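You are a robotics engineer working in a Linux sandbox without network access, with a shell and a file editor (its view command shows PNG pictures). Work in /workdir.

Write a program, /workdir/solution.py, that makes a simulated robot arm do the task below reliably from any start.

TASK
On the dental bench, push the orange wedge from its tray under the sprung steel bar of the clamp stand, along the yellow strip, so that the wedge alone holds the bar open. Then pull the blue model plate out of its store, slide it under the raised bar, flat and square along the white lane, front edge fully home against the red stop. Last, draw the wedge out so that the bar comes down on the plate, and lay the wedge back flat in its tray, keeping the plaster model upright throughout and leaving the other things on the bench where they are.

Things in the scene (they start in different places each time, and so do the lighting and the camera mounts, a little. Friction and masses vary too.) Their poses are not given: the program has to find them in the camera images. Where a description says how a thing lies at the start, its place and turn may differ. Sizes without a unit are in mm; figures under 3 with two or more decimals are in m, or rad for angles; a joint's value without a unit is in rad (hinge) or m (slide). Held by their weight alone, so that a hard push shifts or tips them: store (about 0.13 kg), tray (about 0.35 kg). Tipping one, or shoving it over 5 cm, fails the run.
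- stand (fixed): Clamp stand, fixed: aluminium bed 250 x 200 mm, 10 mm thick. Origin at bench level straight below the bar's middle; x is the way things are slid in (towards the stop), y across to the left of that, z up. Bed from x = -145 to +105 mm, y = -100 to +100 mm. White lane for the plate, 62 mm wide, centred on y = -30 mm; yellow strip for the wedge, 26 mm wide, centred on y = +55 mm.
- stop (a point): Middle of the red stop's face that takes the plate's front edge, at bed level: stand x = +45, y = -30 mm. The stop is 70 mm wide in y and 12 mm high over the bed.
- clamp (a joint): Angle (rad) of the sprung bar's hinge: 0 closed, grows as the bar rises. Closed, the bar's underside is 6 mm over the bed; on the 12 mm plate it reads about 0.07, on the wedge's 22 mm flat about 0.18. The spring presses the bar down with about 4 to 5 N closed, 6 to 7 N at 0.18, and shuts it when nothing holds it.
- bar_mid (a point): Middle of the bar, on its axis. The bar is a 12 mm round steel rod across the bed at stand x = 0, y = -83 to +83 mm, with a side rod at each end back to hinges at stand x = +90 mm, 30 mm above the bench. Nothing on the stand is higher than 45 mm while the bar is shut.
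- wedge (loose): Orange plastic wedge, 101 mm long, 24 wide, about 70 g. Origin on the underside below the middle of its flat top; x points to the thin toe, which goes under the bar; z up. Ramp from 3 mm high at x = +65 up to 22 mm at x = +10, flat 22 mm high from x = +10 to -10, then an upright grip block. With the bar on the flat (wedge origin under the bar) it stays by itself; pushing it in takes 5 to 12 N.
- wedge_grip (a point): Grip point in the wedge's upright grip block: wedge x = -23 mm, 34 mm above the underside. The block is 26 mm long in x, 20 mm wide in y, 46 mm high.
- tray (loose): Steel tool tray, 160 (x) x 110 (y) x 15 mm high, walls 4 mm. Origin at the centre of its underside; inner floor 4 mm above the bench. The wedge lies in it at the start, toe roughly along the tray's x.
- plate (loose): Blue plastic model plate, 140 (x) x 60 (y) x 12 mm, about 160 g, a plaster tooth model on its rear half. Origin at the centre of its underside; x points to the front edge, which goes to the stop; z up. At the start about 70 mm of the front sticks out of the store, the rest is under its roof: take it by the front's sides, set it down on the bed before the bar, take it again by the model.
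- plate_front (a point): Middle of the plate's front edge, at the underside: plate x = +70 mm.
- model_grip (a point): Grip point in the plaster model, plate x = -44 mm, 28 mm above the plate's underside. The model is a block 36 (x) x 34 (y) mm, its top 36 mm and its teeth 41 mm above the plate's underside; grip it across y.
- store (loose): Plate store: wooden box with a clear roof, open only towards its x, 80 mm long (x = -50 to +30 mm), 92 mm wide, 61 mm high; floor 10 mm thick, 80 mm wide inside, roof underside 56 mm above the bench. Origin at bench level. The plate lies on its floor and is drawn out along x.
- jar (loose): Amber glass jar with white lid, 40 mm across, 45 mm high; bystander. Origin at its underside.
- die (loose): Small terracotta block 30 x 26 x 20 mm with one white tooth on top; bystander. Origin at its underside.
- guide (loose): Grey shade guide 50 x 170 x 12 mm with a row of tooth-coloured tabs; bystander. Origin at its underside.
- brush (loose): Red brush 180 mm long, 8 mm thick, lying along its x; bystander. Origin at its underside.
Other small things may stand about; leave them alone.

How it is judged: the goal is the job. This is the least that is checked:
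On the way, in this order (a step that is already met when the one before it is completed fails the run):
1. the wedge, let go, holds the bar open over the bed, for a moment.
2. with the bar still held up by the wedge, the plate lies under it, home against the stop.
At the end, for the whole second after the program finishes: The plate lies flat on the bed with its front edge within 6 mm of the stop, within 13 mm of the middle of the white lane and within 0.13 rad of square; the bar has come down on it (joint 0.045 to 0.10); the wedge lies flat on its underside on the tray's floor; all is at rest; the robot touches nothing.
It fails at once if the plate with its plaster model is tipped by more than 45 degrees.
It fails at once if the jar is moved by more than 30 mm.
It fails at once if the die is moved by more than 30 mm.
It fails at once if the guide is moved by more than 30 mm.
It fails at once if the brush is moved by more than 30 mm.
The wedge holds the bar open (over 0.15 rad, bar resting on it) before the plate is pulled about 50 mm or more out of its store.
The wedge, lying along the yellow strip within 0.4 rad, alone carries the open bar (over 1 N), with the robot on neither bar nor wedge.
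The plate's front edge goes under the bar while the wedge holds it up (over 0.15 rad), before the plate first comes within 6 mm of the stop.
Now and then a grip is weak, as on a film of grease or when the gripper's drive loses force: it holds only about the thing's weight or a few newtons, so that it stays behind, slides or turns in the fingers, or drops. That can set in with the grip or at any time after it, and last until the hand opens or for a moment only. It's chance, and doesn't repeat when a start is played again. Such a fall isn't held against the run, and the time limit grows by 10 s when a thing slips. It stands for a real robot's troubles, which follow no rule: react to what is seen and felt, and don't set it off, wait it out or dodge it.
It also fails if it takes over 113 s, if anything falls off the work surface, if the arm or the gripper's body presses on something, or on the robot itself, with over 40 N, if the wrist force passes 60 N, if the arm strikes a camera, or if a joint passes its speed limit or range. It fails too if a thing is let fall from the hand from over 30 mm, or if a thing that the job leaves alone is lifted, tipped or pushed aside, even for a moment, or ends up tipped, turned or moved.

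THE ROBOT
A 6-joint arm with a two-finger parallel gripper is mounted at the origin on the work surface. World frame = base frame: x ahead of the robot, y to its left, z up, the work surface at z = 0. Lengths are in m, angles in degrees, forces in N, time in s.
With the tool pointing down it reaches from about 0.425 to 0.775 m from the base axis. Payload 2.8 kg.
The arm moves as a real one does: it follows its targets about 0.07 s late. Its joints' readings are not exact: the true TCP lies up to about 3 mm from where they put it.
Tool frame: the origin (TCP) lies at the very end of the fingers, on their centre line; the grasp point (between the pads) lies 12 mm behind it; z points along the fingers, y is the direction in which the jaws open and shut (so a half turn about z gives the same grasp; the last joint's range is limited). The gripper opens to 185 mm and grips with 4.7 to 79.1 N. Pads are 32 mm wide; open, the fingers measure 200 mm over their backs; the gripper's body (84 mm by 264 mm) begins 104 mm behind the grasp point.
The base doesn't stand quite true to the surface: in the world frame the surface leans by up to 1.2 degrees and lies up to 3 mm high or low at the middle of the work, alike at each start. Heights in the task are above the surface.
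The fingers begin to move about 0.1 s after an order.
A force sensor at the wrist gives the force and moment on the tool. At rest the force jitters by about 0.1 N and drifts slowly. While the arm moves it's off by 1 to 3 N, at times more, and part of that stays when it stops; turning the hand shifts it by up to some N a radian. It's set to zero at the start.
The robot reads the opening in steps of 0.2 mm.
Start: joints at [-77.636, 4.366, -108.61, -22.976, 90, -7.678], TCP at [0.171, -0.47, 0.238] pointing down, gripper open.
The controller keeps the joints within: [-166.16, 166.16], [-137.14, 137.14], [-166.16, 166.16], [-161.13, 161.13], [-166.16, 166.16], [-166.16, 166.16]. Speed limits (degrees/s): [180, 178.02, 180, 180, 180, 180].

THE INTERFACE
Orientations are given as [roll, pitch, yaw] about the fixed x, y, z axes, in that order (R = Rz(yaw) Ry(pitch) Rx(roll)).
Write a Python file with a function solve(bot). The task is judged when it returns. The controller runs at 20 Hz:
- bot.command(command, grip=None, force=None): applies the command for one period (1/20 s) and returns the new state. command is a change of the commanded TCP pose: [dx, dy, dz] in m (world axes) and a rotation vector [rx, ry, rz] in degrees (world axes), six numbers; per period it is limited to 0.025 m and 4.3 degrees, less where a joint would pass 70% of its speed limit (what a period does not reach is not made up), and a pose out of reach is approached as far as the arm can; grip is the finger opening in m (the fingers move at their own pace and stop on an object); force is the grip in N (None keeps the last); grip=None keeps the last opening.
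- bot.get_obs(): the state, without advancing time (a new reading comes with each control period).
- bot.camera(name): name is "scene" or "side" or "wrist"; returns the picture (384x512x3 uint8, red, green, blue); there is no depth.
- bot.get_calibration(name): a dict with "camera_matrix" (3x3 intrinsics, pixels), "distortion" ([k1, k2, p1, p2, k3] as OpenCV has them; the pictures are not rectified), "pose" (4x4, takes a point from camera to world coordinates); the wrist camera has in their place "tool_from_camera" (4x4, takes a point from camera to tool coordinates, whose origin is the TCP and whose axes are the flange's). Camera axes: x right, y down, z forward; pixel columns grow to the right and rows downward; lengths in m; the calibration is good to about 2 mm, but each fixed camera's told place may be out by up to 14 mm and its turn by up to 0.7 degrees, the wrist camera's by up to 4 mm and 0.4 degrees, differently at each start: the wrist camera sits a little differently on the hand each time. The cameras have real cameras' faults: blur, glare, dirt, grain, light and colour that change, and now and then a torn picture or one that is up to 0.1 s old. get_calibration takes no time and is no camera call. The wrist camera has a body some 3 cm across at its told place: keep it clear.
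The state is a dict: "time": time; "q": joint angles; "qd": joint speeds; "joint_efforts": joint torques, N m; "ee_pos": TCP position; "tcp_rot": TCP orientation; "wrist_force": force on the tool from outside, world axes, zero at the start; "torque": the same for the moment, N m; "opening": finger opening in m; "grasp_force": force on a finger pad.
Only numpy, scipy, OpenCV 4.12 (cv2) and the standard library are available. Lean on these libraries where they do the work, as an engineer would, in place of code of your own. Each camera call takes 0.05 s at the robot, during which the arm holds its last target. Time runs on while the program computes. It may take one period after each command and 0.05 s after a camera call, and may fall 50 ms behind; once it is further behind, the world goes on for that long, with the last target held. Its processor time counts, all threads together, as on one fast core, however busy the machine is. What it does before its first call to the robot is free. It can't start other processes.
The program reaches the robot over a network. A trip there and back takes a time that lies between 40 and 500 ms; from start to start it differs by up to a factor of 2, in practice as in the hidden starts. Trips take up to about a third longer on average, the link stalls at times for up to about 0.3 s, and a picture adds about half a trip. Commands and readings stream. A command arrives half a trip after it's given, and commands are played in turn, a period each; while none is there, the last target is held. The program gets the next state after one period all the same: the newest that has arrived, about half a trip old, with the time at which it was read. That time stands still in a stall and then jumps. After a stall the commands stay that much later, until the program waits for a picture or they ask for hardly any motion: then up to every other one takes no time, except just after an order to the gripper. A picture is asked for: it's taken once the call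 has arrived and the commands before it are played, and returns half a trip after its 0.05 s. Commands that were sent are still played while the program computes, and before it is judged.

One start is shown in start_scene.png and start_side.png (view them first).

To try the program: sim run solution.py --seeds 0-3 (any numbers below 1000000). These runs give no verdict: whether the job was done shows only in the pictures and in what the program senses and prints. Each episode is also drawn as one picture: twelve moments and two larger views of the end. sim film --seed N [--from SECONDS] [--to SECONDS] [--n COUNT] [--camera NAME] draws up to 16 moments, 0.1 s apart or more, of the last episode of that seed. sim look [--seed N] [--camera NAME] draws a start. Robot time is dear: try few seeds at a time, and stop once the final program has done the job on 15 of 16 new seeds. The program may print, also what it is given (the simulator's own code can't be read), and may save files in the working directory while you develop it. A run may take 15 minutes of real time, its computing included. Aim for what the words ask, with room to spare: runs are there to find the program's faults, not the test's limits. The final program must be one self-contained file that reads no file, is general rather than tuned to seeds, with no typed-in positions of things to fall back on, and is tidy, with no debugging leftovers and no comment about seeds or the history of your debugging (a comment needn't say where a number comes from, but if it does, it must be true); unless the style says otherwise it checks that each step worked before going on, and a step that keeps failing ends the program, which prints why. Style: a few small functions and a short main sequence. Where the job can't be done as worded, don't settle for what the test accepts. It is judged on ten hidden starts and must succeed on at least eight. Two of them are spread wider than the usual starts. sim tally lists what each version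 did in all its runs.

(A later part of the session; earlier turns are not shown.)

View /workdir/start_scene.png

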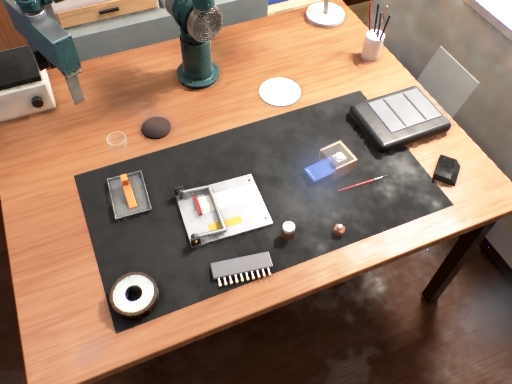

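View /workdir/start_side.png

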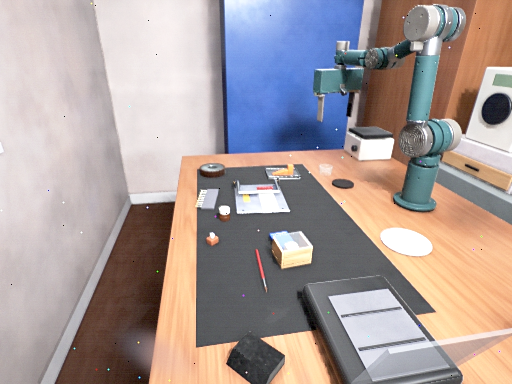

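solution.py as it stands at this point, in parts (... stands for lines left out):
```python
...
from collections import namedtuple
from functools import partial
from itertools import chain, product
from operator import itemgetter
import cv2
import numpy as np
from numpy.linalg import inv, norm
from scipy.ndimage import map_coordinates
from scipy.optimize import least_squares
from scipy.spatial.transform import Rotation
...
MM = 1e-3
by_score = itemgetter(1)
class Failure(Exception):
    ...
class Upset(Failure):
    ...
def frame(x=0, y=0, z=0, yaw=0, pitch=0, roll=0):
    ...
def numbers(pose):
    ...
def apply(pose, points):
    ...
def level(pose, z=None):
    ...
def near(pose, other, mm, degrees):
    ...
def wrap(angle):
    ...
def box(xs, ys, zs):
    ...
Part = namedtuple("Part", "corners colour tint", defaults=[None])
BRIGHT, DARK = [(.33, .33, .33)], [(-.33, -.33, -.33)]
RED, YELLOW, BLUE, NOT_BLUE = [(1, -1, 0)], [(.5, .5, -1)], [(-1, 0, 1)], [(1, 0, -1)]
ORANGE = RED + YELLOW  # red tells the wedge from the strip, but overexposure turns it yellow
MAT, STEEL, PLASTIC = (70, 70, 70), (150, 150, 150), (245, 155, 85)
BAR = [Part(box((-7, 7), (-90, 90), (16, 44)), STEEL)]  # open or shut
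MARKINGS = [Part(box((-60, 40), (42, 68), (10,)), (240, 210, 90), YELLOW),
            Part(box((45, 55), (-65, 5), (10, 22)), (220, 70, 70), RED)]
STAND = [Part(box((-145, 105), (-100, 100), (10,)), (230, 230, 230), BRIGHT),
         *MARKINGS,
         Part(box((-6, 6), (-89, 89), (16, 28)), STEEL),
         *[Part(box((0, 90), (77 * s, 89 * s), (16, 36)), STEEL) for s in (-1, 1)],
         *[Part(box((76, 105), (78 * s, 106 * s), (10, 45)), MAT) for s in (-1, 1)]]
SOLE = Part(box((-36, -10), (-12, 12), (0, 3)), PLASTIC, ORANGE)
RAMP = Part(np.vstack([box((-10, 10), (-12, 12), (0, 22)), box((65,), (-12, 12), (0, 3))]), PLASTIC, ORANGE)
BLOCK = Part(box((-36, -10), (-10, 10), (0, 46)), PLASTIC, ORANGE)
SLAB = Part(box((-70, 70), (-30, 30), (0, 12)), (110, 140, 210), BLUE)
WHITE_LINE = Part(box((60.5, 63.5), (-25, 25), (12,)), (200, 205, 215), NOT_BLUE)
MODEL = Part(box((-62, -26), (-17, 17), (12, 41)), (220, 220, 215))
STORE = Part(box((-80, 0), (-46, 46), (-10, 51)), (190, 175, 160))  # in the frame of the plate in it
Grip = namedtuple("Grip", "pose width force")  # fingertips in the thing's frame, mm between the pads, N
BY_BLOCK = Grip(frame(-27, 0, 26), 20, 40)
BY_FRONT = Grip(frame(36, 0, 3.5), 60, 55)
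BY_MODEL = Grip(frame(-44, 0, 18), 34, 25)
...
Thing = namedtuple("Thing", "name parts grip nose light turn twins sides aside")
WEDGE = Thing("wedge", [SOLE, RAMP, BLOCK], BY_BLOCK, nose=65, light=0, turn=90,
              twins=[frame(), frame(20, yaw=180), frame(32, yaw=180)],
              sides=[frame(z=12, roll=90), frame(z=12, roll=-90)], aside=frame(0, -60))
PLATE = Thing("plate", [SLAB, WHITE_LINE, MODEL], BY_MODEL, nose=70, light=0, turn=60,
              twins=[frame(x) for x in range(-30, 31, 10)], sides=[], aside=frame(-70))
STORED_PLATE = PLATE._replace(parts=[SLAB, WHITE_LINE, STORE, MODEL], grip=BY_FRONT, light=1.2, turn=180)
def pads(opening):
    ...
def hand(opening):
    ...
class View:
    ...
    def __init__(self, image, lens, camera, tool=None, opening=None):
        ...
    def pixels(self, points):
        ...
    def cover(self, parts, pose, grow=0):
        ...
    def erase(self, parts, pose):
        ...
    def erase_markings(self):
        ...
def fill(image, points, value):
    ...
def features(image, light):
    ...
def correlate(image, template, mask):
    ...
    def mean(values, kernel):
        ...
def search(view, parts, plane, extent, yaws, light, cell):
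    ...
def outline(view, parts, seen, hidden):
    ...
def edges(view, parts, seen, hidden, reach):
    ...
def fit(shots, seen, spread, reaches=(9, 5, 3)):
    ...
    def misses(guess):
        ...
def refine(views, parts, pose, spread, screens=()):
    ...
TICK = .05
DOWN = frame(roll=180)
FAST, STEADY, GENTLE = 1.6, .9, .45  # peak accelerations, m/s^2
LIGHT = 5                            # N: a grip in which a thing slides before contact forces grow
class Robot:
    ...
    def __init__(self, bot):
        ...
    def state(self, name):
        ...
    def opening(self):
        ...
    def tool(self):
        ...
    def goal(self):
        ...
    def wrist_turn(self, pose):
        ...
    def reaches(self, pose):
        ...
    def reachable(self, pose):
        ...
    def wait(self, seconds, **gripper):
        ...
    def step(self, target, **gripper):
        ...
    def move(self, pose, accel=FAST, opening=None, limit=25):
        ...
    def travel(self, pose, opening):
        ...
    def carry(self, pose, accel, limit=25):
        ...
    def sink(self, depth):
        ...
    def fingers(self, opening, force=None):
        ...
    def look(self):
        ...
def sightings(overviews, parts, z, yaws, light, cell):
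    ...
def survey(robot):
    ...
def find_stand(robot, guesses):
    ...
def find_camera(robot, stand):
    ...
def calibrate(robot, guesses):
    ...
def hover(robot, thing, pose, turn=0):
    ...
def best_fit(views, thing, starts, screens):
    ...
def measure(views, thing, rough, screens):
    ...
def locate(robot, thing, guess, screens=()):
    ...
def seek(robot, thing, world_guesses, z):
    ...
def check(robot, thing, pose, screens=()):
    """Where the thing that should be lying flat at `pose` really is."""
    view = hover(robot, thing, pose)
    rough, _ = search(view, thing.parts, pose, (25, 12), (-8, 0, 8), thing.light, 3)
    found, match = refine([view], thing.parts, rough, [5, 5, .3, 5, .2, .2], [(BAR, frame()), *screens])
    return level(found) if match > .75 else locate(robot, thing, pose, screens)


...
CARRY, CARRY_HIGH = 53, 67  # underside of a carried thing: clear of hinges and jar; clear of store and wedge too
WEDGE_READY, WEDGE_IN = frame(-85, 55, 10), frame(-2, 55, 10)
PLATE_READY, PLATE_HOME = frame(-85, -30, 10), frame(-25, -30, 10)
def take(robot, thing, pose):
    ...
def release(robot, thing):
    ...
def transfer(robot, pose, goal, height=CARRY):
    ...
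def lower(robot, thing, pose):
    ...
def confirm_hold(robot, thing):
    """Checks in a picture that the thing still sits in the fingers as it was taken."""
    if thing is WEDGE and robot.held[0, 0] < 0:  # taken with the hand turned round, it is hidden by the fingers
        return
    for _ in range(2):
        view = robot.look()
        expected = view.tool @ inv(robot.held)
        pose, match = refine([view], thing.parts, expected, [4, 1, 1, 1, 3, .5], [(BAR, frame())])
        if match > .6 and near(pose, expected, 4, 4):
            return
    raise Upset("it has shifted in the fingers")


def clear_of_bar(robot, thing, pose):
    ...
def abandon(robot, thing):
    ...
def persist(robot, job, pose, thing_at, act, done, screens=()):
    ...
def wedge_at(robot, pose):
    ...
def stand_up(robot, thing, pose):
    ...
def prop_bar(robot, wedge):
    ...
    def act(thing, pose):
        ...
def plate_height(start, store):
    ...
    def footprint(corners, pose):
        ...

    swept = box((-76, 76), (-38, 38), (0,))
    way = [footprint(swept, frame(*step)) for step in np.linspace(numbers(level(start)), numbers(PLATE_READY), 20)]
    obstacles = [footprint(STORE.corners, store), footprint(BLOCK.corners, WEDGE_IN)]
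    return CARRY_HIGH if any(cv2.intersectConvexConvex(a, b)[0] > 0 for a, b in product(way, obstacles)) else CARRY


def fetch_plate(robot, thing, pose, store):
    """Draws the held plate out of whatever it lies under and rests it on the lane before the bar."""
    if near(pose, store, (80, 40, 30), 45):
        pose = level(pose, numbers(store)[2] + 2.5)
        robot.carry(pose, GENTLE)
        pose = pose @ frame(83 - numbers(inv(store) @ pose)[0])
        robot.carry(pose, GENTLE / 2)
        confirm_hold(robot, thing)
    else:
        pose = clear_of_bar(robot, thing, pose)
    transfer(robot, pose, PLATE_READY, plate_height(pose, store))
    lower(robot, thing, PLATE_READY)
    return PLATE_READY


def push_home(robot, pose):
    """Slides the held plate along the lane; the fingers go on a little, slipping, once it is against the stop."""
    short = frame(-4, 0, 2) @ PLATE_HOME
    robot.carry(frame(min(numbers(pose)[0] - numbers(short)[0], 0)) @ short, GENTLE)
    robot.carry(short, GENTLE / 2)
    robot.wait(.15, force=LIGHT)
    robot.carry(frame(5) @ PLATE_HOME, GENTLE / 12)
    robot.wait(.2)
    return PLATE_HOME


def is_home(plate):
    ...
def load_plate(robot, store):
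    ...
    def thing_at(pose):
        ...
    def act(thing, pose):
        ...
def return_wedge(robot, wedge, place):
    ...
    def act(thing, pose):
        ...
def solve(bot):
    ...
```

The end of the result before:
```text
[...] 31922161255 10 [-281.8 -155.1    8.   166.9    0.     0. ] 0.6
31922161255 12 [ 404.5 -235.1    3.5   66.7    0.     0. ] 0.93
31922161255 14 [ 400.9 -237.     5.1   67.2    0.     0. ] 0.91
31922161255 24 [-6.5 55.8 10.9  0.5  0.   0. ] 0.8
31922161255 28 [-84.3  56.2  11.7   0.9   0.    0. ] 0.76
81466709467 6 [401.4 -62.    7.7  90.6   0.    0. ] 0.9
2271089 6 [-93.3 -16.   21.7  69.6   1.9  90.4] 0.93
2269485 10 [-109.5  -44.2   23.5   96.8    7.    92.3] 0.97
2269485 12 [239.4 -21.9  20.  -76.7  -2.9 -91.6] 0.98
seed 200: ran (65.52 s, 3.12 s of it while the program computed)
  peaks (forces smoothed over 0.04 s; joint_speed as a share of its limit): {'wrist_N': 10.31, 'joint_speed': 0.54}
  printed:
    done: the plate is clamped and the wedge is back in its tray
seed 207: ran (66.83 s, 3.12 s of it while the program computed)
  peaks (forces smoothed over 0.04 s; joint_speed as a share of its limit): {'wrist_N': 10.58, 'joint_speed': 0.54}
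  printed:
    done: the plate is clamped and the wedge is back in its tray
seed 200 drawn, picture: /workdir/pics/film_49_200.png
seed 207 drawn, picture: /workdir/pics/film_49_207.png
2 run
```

```bash
cd /workdir; sim run solution.py --seeds 300-307 | tee f2.txt | grep -v -e printed -e drawn
```

```text
seed 300: ran (63.68 s, 2.59 s of it while the program computed)
  peaks (forces smoothed over 0.04 s; joint_speed as a share of its limit): {'wrist_N': 9.4, 'joint_speed': 0.54}
    done: the plate is clamped and the wedge is back in its tray
seed 301: ran (92.54 s, 8.22 s of it while the program computed)
  peaks (forces smoothed over 0.04 s; joint_speed as a share of its limit): {'wrist_N': 10.88, 'joint_speed': 0.53}
    returning the wedge, at 67 s: it has shifted in the fingers
    done: the plate is clamped and the wedge is back in its tray
seed 302: ran (62.96 s, 2.8 s of it while the program computed)
  peaks (forces smoothed over 0.04 s; joint_speed as a share of its limit): {'wrist_N': 11.35, 'joint_speed': 0.53}
    done: the plate is clamped and the wedge is back in its tray
seed 303: ran (61.66 s, 2.51 s of it while the program computed)
  peaks (forces smoothed over 0.04 s; joint_speed as a share of its limit): {'wrist_N': 9.57, 'joint_speed': 0.53}
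    done: the plate is clamped and the wedge is back in its tray
seed 304: ran (63.68 s, 2.68 s of it while the program computed)
  peaks (forces smoothed over 0.04 s; joint_speed as a share of its limit): {'wrist_N': 23.45, 'joint_speed': 0.54}
    done: the plate is clamped and the wedge is back in its tray
seed 305: ran (63.56 s, 2.41 s of it while the program computed)
  peaks (forces smoothed over 0.04 s; joint_speed as a share of its limit): {'wrist_N': 9.61, 'joint_speed': 0.53}
    done: the plate is clamped and the wedge is back in its tray
seed 306: ran (63.23 s, 2.64 s of it while the program computed)
  peaks (forces smoothed over 0.04 s; joint_speed as a share of its limit): {'wrist_N': 10.22, 'joint_speed': 0.53}
    done: the plate is clamped and the wedge is back in its tray
seed 307: ran (75.88 s, 3.86 s of it while the program computed)
  peaks (forces smoothed over 0.04 s; joint_speed as a share of its limit): {'wrist_N': 10.53, 'joint_speed': 0.53}
    done: the plate is clamped and the wedge is back in its tray
8 run
```

```bash
cd /workdir; grep drawn f2.txt | head -2; sim film --seed 301 --from 12 --to 92 --n 16 --camera wrist; sim run solution.py --seeds 308-315 | tee f3.txt | grep -v -e printed -e drawn
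```

```text
seed 300 drawn, picture: /workdir/pics/film_57_300.png
seed 301 drawn, picture: /workdir/pics/film_57_301.png
picture: /workdir/pics/part_2_301.png
seed 308: ran (63.83 s, 2.64 s of it while the program computed)
  peaks (forces smoothed over 0.04 s; joint_speed as a share of its limit): {'wrist_N': 10.17, 'joint_speed': 0.54}
    done: the plate is clamped and the wedge is back in its tray
seed 309: ran (63.74 s, 2.58 s of it while the program computed)
  peaks (forces smoothed over 0.04 s; joint_speed as a share of its limit): {'wrist_N': 10.34, 'joint_speed': 0.54}
    done: the plate is clamped and the wedge is back in its tray
seed 310: ran (69.12 s, 3.67 s of it while the program computed)
  peaks (forces smoothed over 0.04 s; joint_speed as a share of its limit): {'wrist_N': 10.25, 'joint_speed': 0.54}
    done: the plate is clamped and the wedge is back in its tray
seed 311: ran (65.77 s, 3.58 s of it while the program computed)
  peaks (forces smoothed over 0.04 s; joint_speed as a share of its limit): {'wrist_N': 9.95, 'joint_speed': 0.55}
    done: the plate is clamped and the wedge is back in its tray
seed 312: ran (64.79 s, 2.52 s of it while the program computed)
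  peaks (forces smoothed over 0.04 s; joint_speed as a share of its limit): {'wrist_N': 11.28, 'joint_speed': 0.54}
    done: the plate is clamped and the wedge is back in its tray
seed 313: ran (63.39 s, 3.08 s of it while the program computed)
  peaks (forces smoothed over 0.04 s; joint_speed as a share of its limit): {'wrist_N': 11.19, 'joint_speed': 0.53}
    done: the plate is clamped and the wedge is back in its tray
seed 314: ran (83.09 s, 4.79 s of it while the program computed)
  peaks (forces smoothed over 0.04 s; joint_speed as a share of its limit): {'wrist_N': 9.34, 'joint_speed': 0.55}
    loading the plate, at 45 s: it slipped from the fingers
    done: the plate is clamped and the wedge is back in its tray
seed 315: ran (72.5 s, 3.76 s of it while the program computed)
  peaks (forces smoothed over 0.04 s; joint_speed as a share of its limit): {'wrist_N': 10.6, 'joint_speed': 0.53}
    loading the plate, at 34 s: it slipped from the fingers
    done: the plate is clamped and the wedge is back in its tray
8 run
```

```bash
cd /workdir; python3 - <<'E'
import re,cv2,numpy as np
F=re.findall(r'seed (\d+) drawn, picture: (\S+)',open('f2.txt').read()+open('f3.txt').read()); out=[]
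for s,f in F:
    im=cv2.imread(f); w=cv2.resize(im[690:1010,130:450],(240,240),interpolation=cv2.INTER_AREA)
    a=cv2.resize(im[55:175,40:260],(220,120)); b=cv2.resize(im[505:625,940:1160],(220,120))
    t=np.hstack([w,np.vstack([a,b])]); cv2.putText(t,s,(4,18),0,.6,(255,0,255),2); out.append(t)
cv2.imwrite('m.png',np.vstack([np.hstack(out[k:k+4]) for k in range(0,16,4)]))
E
sim film --seed 314 --from 39 --to 54 --n 16 --camera side; sim tally
```

View /workdir/m.png

View /workdir/pics/part_2_301.png

```text
picture: /workdir/pics/part_3_314.png
versions 1-7: 10 runs
version 8, dev.py: 4 runs, on seeds 10,17,21,27; peak wrist force 18 N, highest fall 1 mm, largest shift of a thing to be left alone 0 mm
version 9, dev.py: 4 runs, on seeds 11,14,18,27; peak wrist force 23 N, highest fall 1 mm, largest shift of a thing to be left alone 0 mm
version 10, dev.py: 1 runs, on seeds 2; peak wrist force 37 N, highest fall 5 mm, largest shift of a thing to be left alone 0 mm
version 11, dev.py: 1 runs, on seeds 2; peak wrist force 9 N, highest fall 1 mm, largest shift of a thing to be left alone 0 mm
version 12, dev.py: 1 runs, on seeds 3; peak wrist force 17 N, highest fall 4 mm, largest shift of a thing to be left alone 0 mm
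version 13, dev.py: 8 runs, on seeds 103,109-110,131,145-146,170,172; peak wrist force 4 N, highest fall 0 mm, largest shift of a thing to be left alone 0 mm
version 14, dev.py: 5 runs, on seeds 110,145-146,170,172; peak wrist force 15 N, highest fall 1 mm, largest shift of a thing to be left alone 0 mm
version 15, dev.py: 3 runs, on seeds 103,146,170; peak wrist force 18 N, highest fall 0 mm, largest shift of a thing to be left alone 0 mm
version 16, solution.py: 8 runs, on seeds 200-207; peak wrist force 12 N, highest fall 1 mm, largest shift of a thing to be left alone 0 mm
version 17, dev.py: 1 runs, on seeds 200; peak wrist force 4 N, highest fall 0 mm, largest shift of a thing to be left alone 0 mm
version 18, dev.py: 1 runs, on seeds 200; peak wrist force 4 N, highest fall 0 mm, largest shift of a thing to be left alone 0 mm
version 19, solution.py as it stands: 18 runs, on seeds 200,207,300-315; peak wrist force 23 N, highest fall 2 mm, largest shift of a thing to be left alone 39 mm
```

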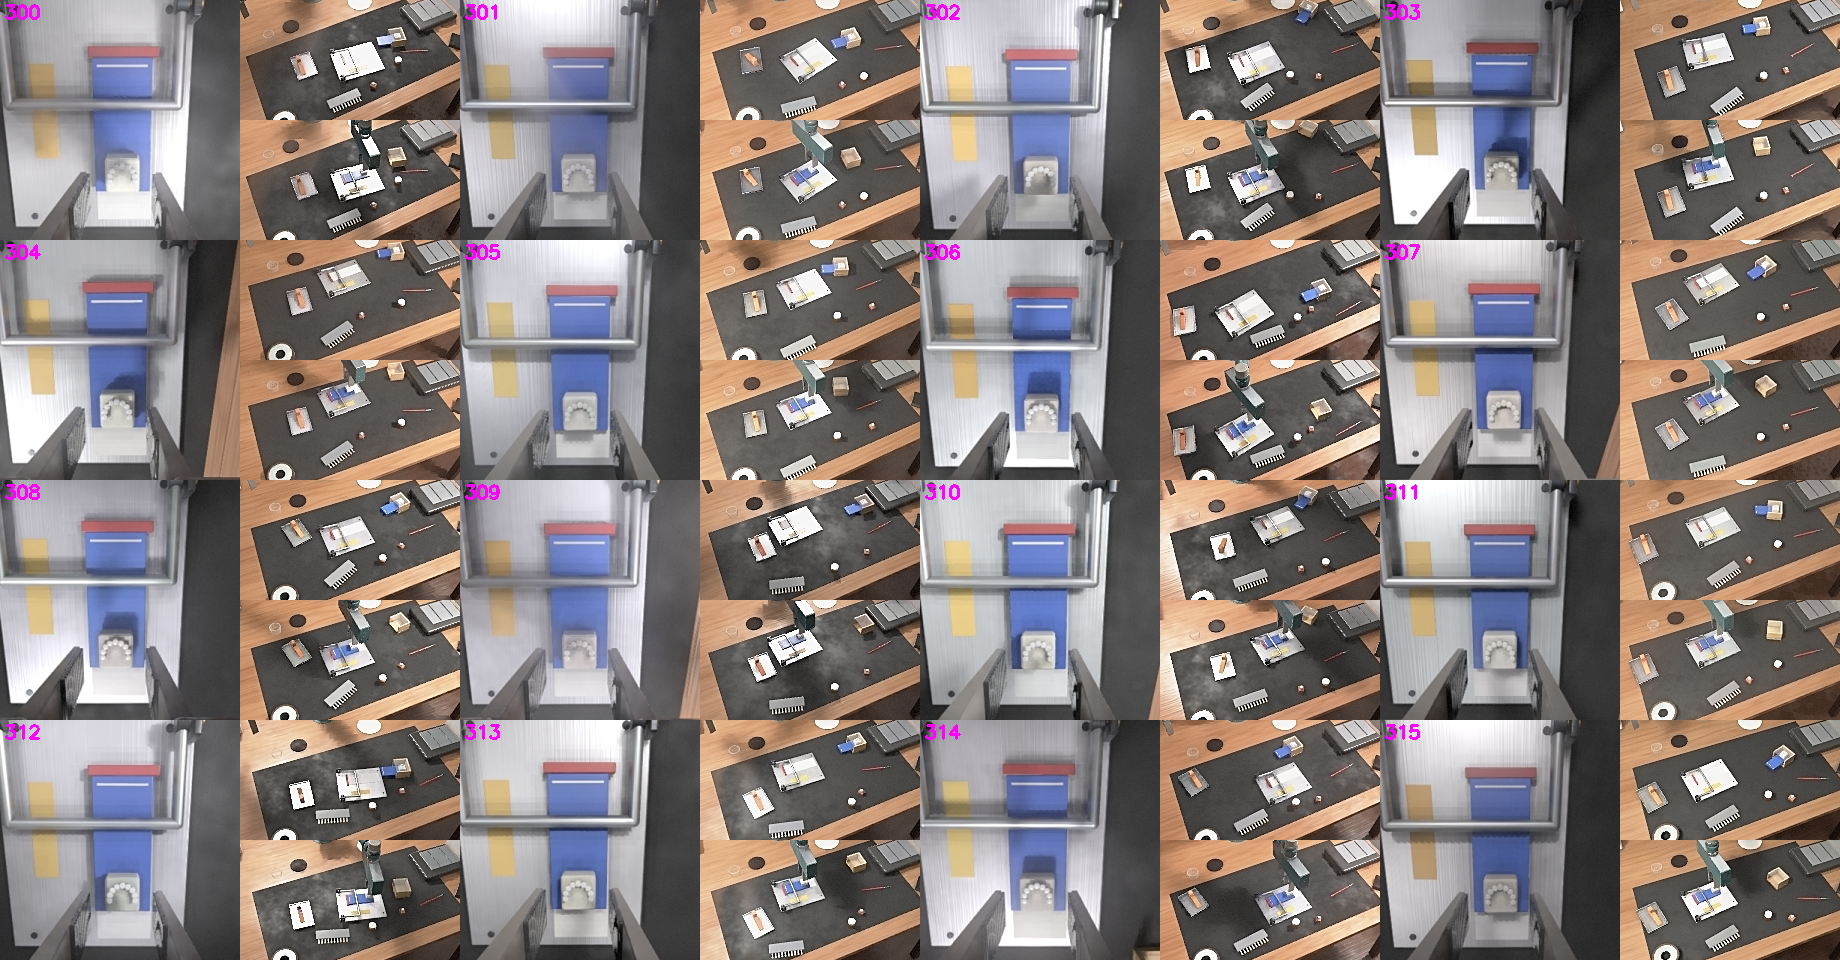

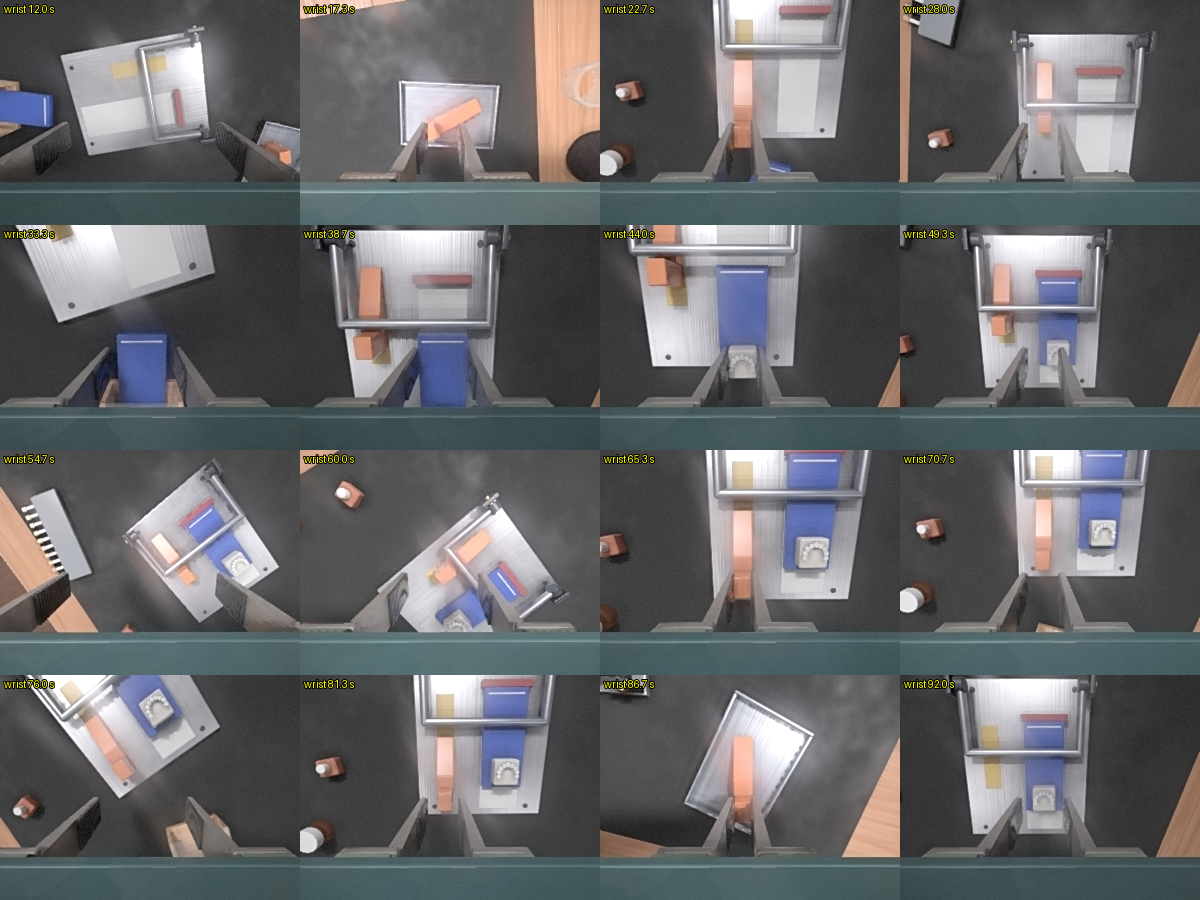

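View /workdir/pics/part_3_314.png

```bash
cd /workdir; python3 - <<'E'
import re,cv2,numpy as np,glob
F=re.findall(r'seed (\d+) drawn, picture: (\S+)',open('f2.txt').read()+open('f3.txt').read())+[('200','pics/film_49_200.png'),('207','pics/film_49_207.png')]; out=[]
for s,f in F:
    im=cv2.imread(f); a=cv2.cvtColor(im[40:190,30:280],6); b=cv2.cvtColor(im[490:640,930:1180],6)
    t=cv2.resize(np.dstack([a,a,b]),None,fx=1.55,fy=1.55); cv2.putText(t,s,(4,18),0,.6,(255,0,255),2); out.append(t)
out+=[out[0]*0]*2
cv2.imwrite('m.png',np.vstack([np.hstack(out[k:k+5]) for k in range(0,20,5)]))
E
```

View /workdir/m.png

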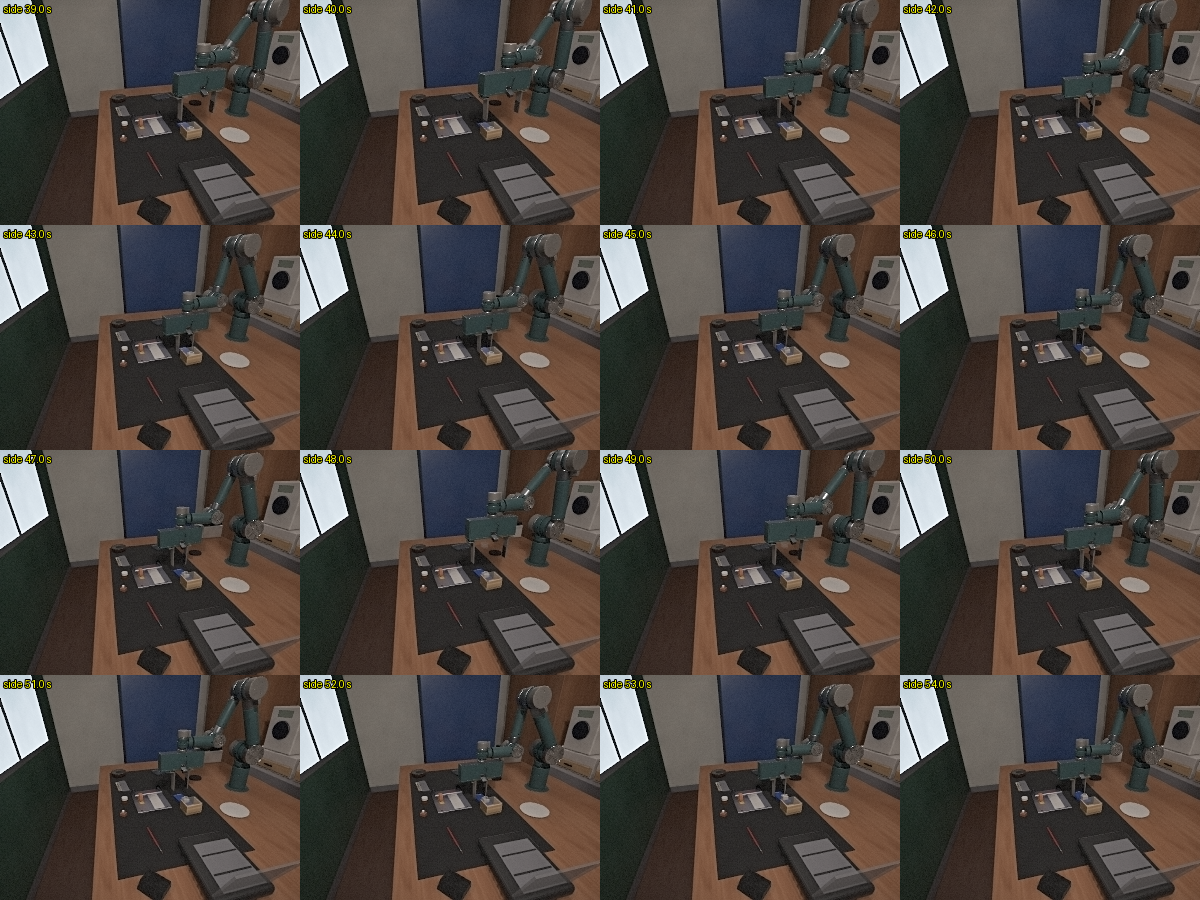

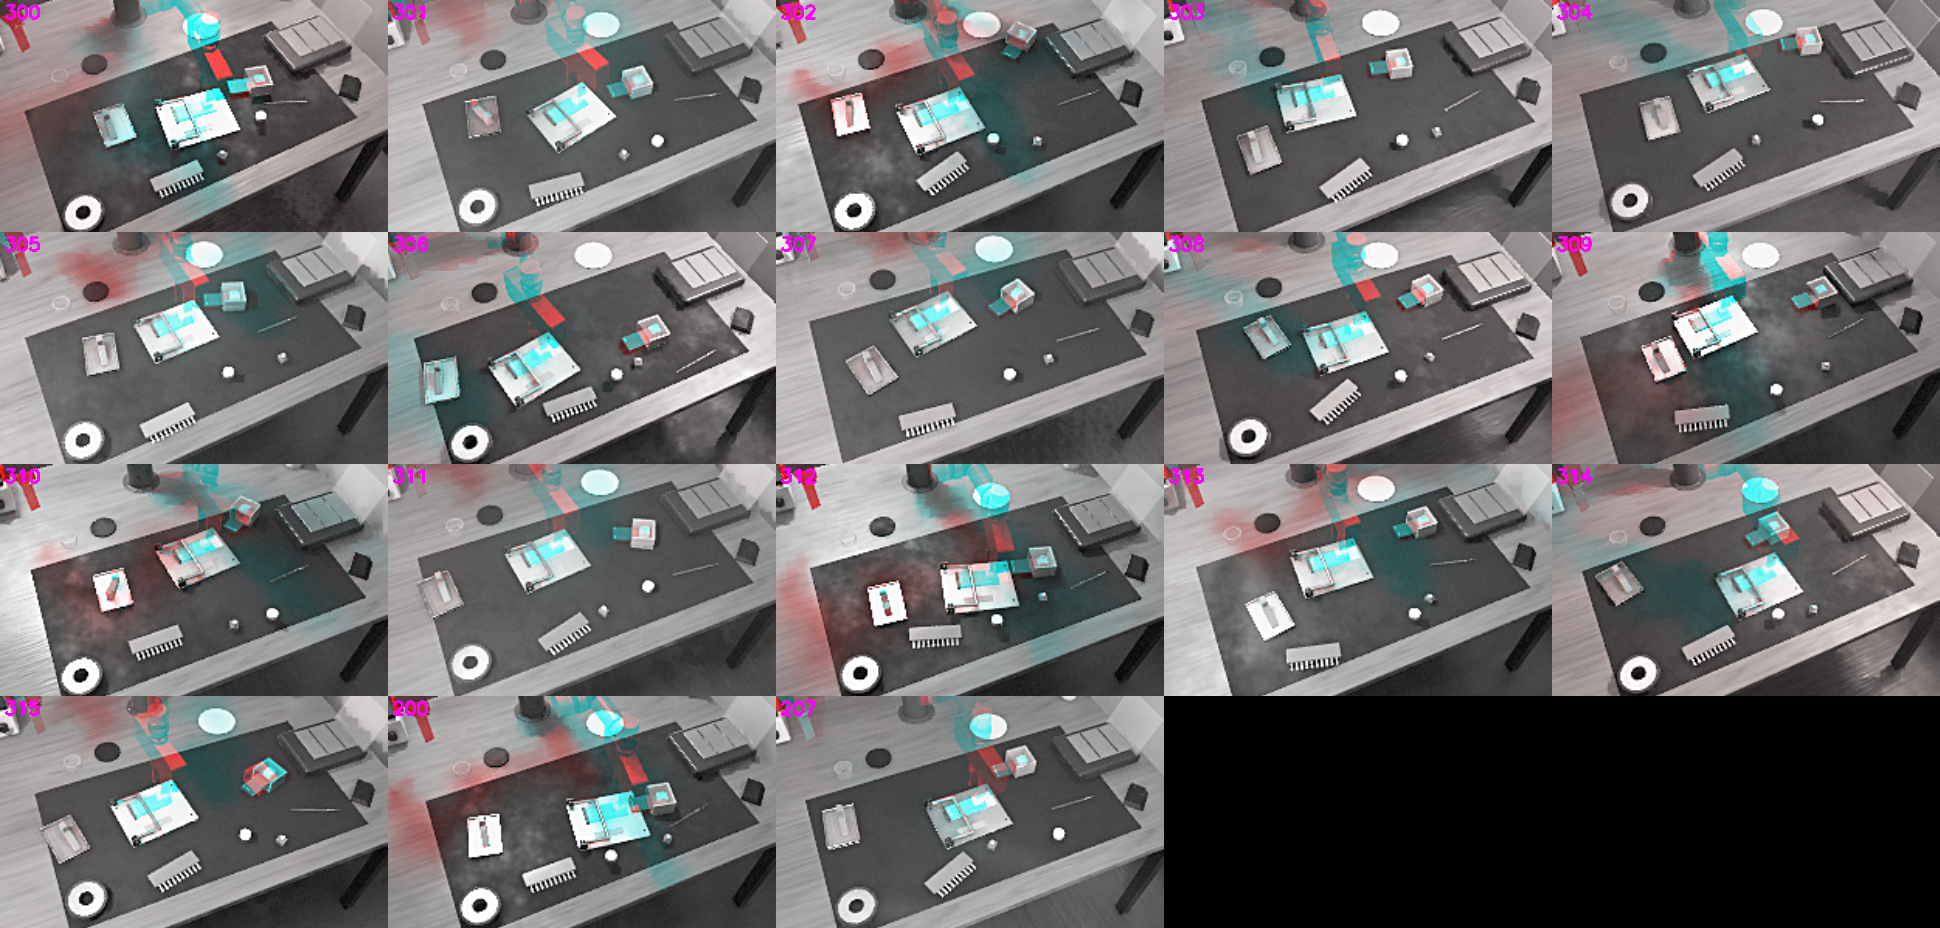

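```bash
cd /workdir; sim film --seed 315 --from 32 --to 47 --n 16 --camera wrist;  sim film --seed 315 --from 32 --to 47 --n 16 --camera side
```

View /workdir/pics/part_4_315.png

View /workdir/pics/part_5_315.png

```text
picture: /workdir/pics/part_4_315.png
picture: /workdir/pics/part_5_315.png
```

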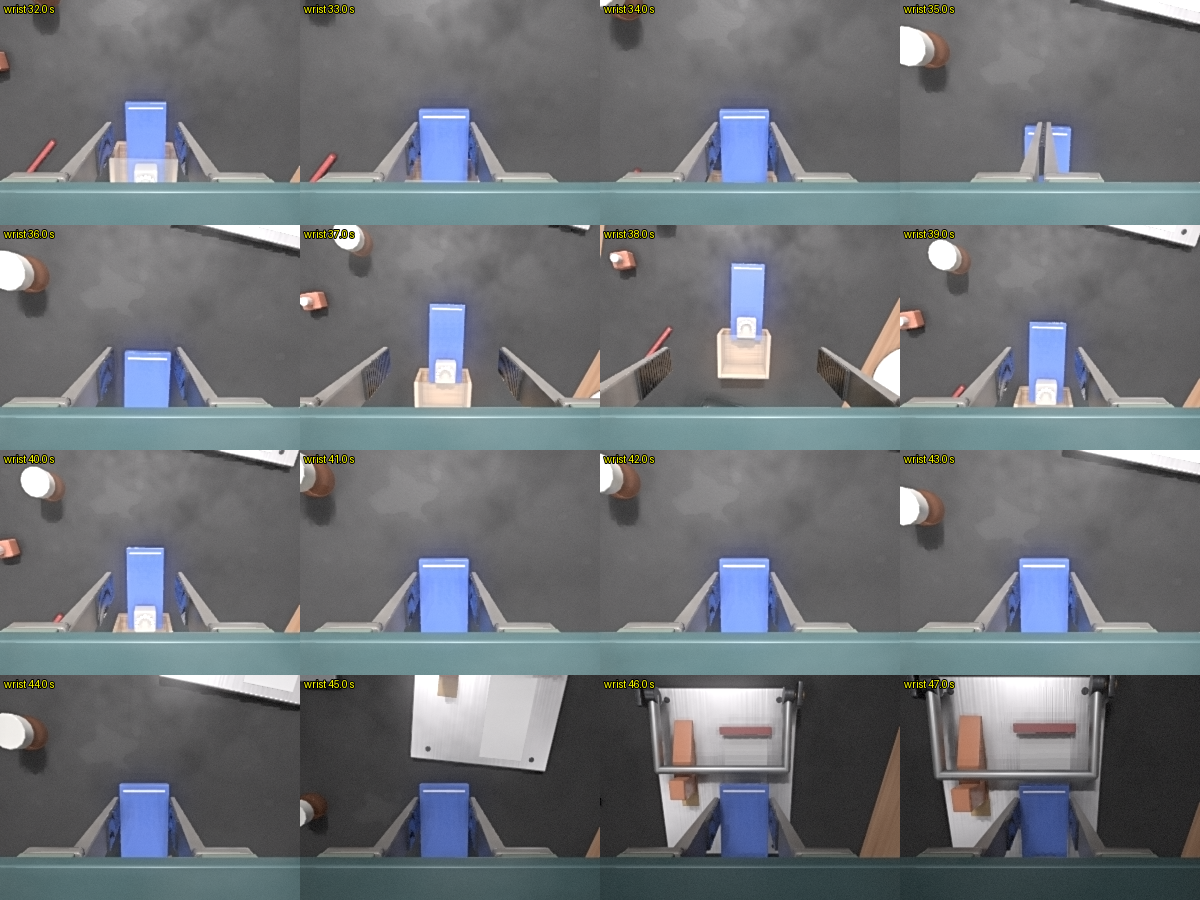

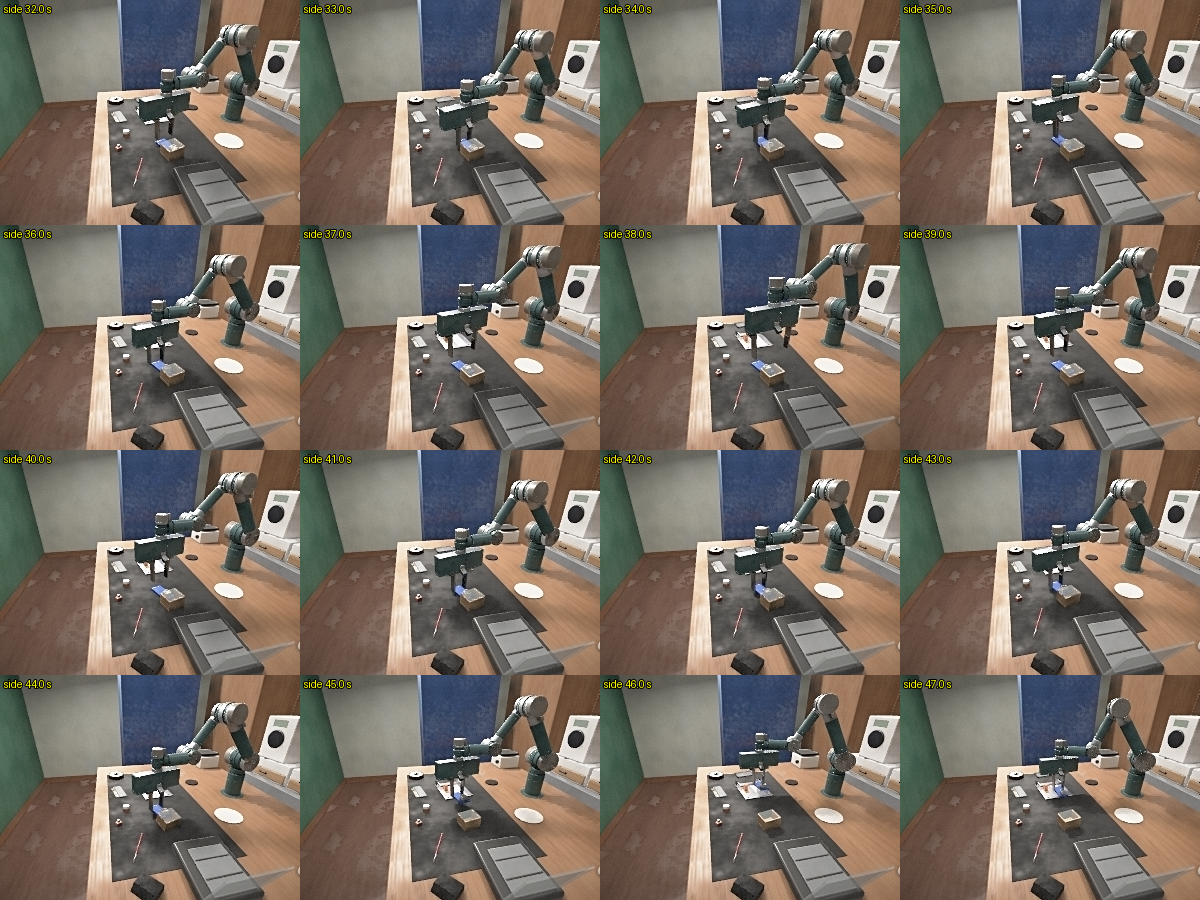

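```bash
cd /workdir; python3 - <<'E'
s=open('solution.py').read()
a=s.index("def fetch_plate("); b=s.index("def push_home(")
s=s[:a]+'''def draw_from_store(robot, thing, pose, store):
    """Levels the held plate just off the store's floor and draws it right out; returns its pose."""
    out, floor, lift = numbers(inv(store) @ pose)[0], numbers(store)[2], 2.5
    if 8 < out < 69 and numbers(pose @ frame(62))[2] < floor - 3.5:  # tipped over the floor's edge, nose on the bench
        pose = level(pose, floor) @ frame(-out, pitch=np.degrees(10 / (70 + out))) @ frame(out)
        robot.held, lift = inv(pose) @ robot.goal(), 1.5
    pose = level(pose, floor + lift)
    robot.carry(pose, GENTLE)
    pose = pose @ frame(83 - out)
    robot.carry(pose, GENTLE / 2)
    confirm_hold(robot, thing)
    return pose


def fetch_plate(robot, thing, pose, store):
    """Draws the held plate out of whatever it lies under and rests it on the lane before the bar."""
    if near(pose, store, (80, 40, 30), 45):
        pose = draw_from_store(robot, thing, pose, store)
    else:
        pose = clear_of_bar(robot, thing, pose)
    transfer(robot, pose, PLATE_READY, plate_height(pose, store))
    lower(robot, thing, PLATE_READY)
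    return PLATE_READY


'''+s[b:]
s=s.replace('''    return level(found) if match > .75 else locate(robot, thing, pose, screens)''','''    enough = .55 if near(found, pose, 4, 4) else .75
    return level(found) if match > enough else locate(robot, thing, pose, screens)''')
s=s.replace('''    for _ in range(2):
        view = robot.look()
        expected''','''    enough = .4 if thing is WEDGE else .6  # glare often bleaches the wedge's ramp
    for _ in range(2):
        view = robot.look()
        expected''').replace("if match > .6 and near(pose, expected","if match > enough and near(pose, expected")
open('solution.py','w').write(s)
E
awk 'length>120' solution.py
cat > stage3.py <<'E'

def solve(bot):
    robot = Robot(bot)
    s, p, w = survey(robot); calibrate(robot, s)
    store = seek(robot, STORED_PLATE, p, 10); pose = store
    thing = PLATE._replace(grip=BY_FRONT)
    for pull in PULLS:
        take(robot, thing, pose)
        robot.carry(pose @ frame(z=1.5), GENTLE); robot.carry(store @ frame(pull, 0, 1.5), GENTLE); release(robot, thing)
        pose = locate(robot, thing, store @ frame(pull + 15), [([STORE], store)])
        print('rel', numbers(inv(store) @ pose), 'front', numbers(pose @ frame(62))[2], 'floor', numbers(store)[2])
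        take(robot, thing, pose); pose = draw_from_store(robot, thing, pose, store); print('held', numbers(robot.held @ DOWN), robot.state('wrist_force'))
        transfer(robot, pose, PLATE_READY); lower(robot, thing, PLATE_READY); release(robot, thing); check(robot, PLATE, PLATE_READY)
E
for c in "315 52" "314 24" "306 38"; do set -- $c; (cat solution.py stage3.py devwrap.py; echo "PULLS=[$2]") > dev.py; sim run dev.py --seeds $1 | grep -v -e printed -e drawn -e LOG; done; sim tally | tail -3
```

```text
seed 315: ran (35.85 s, 2.58 s of it while the program computed)
  peaks (forces smoothed over 0.04 s; joint_speed as a share of its limit): {'wrist_N': 4.46, 'joint_speed': 0.53}
    calibrate  12.0 [ 548.73 -176.27    2.12  -83.74    0.14   -0.68] 1.0 6
    locate plate 16.7 [-422.95   69.45    6.99   11.84    0.      0.  ] 1.0 8
    locate plate 23.9 [-371.92   79.99    4.35   11.17    0.      0.  ] 0.96 10
    rel [52.11 -0.16 -4.45 -0.67  0.    0.  ] front 4.352130825580032 floor 8.8
    held [35.78  0.    6.26  0.   -4.69 -0.  ] [ 0.15  0.1  -1.84]
    check plate 34.4 [-84.27 -29.77  10.01  -0.13   0.     0.  ] 1.0 12
1 run
seed 314: ran (35.01 s, 2.81 s of it while the program computed)
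  peaks (forces smoothed over 0.04 s; joint_speed as a share of its limit): {'wrist_N': 5.8, 'joint_speed': 0.54}
    calibrate  12.0 [636.39   0.06   1.3  -88.42   0.28  -0.4 ] 0.97 6
    locate plate 15.9 [-147.28 -189.54   10.68    3.11    0.      0.  ] 0.9 8
    locate plate 22.7 [-124.27 -188.25    7.82    3.27    6.89    0.06] 0.85 10
    rel [23.05  0.04 -2.86  0.15  6.89  0.06] front 0.38504150634603024 floor 10.683110246680059
    held [36.22 -0.    2.67  0.    0.73  0.06] [ 0.02  0.39 -1.66]
    check plate 33.6 [-84.73 -28.87   9.99   0.12   0.     0.  ] 0.99 12
1 run
seed 306: ran (35.82 s, 2.83 s of it while the program computed)
  peaks (forces smoothed over 0.04 s; joint_speed as a share of its limit): {'wrist_N': 4.13, 'joint_speed': 0.54}
    calibrate  12.1 [ 616.52 -202.75    1.99  -79.94   -0.22   -0.51] 1.0 6
    locate plate 16.9 [-397.44  123.59   14.82  -10.45    3.55    0.32] 0.91 8
    locate plate 23.9 [-357.66  116.69    4.14  -10.05    0.      0.  ] 1.0 10
    rel [40.37  0.43 -7.06  0.4   0.    0.  ] front 4.138190670785412 floor 11.2
    held [36.01 -0.    3.36 -0.   -5.19 -0.  ] [ 0.64 -0.12 -1.78]
    check plate 34.4 [-84.82 -29.31  10.02   0.15   0.     0.  ] 1.0 12
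1 run
version 21, dev.py: 1 runs, on seeds 314; peak wrist force 6 N, highest fall 0 mm, largest shift of a thing to be left alone 0 mm
version 22, dev.py: 1 runs, on seeds 306; peak wrist force 4 N, highest fall 1 mm, largest shift of a thing to be left alone 0 mm
The program as it stands hasn't run.
```

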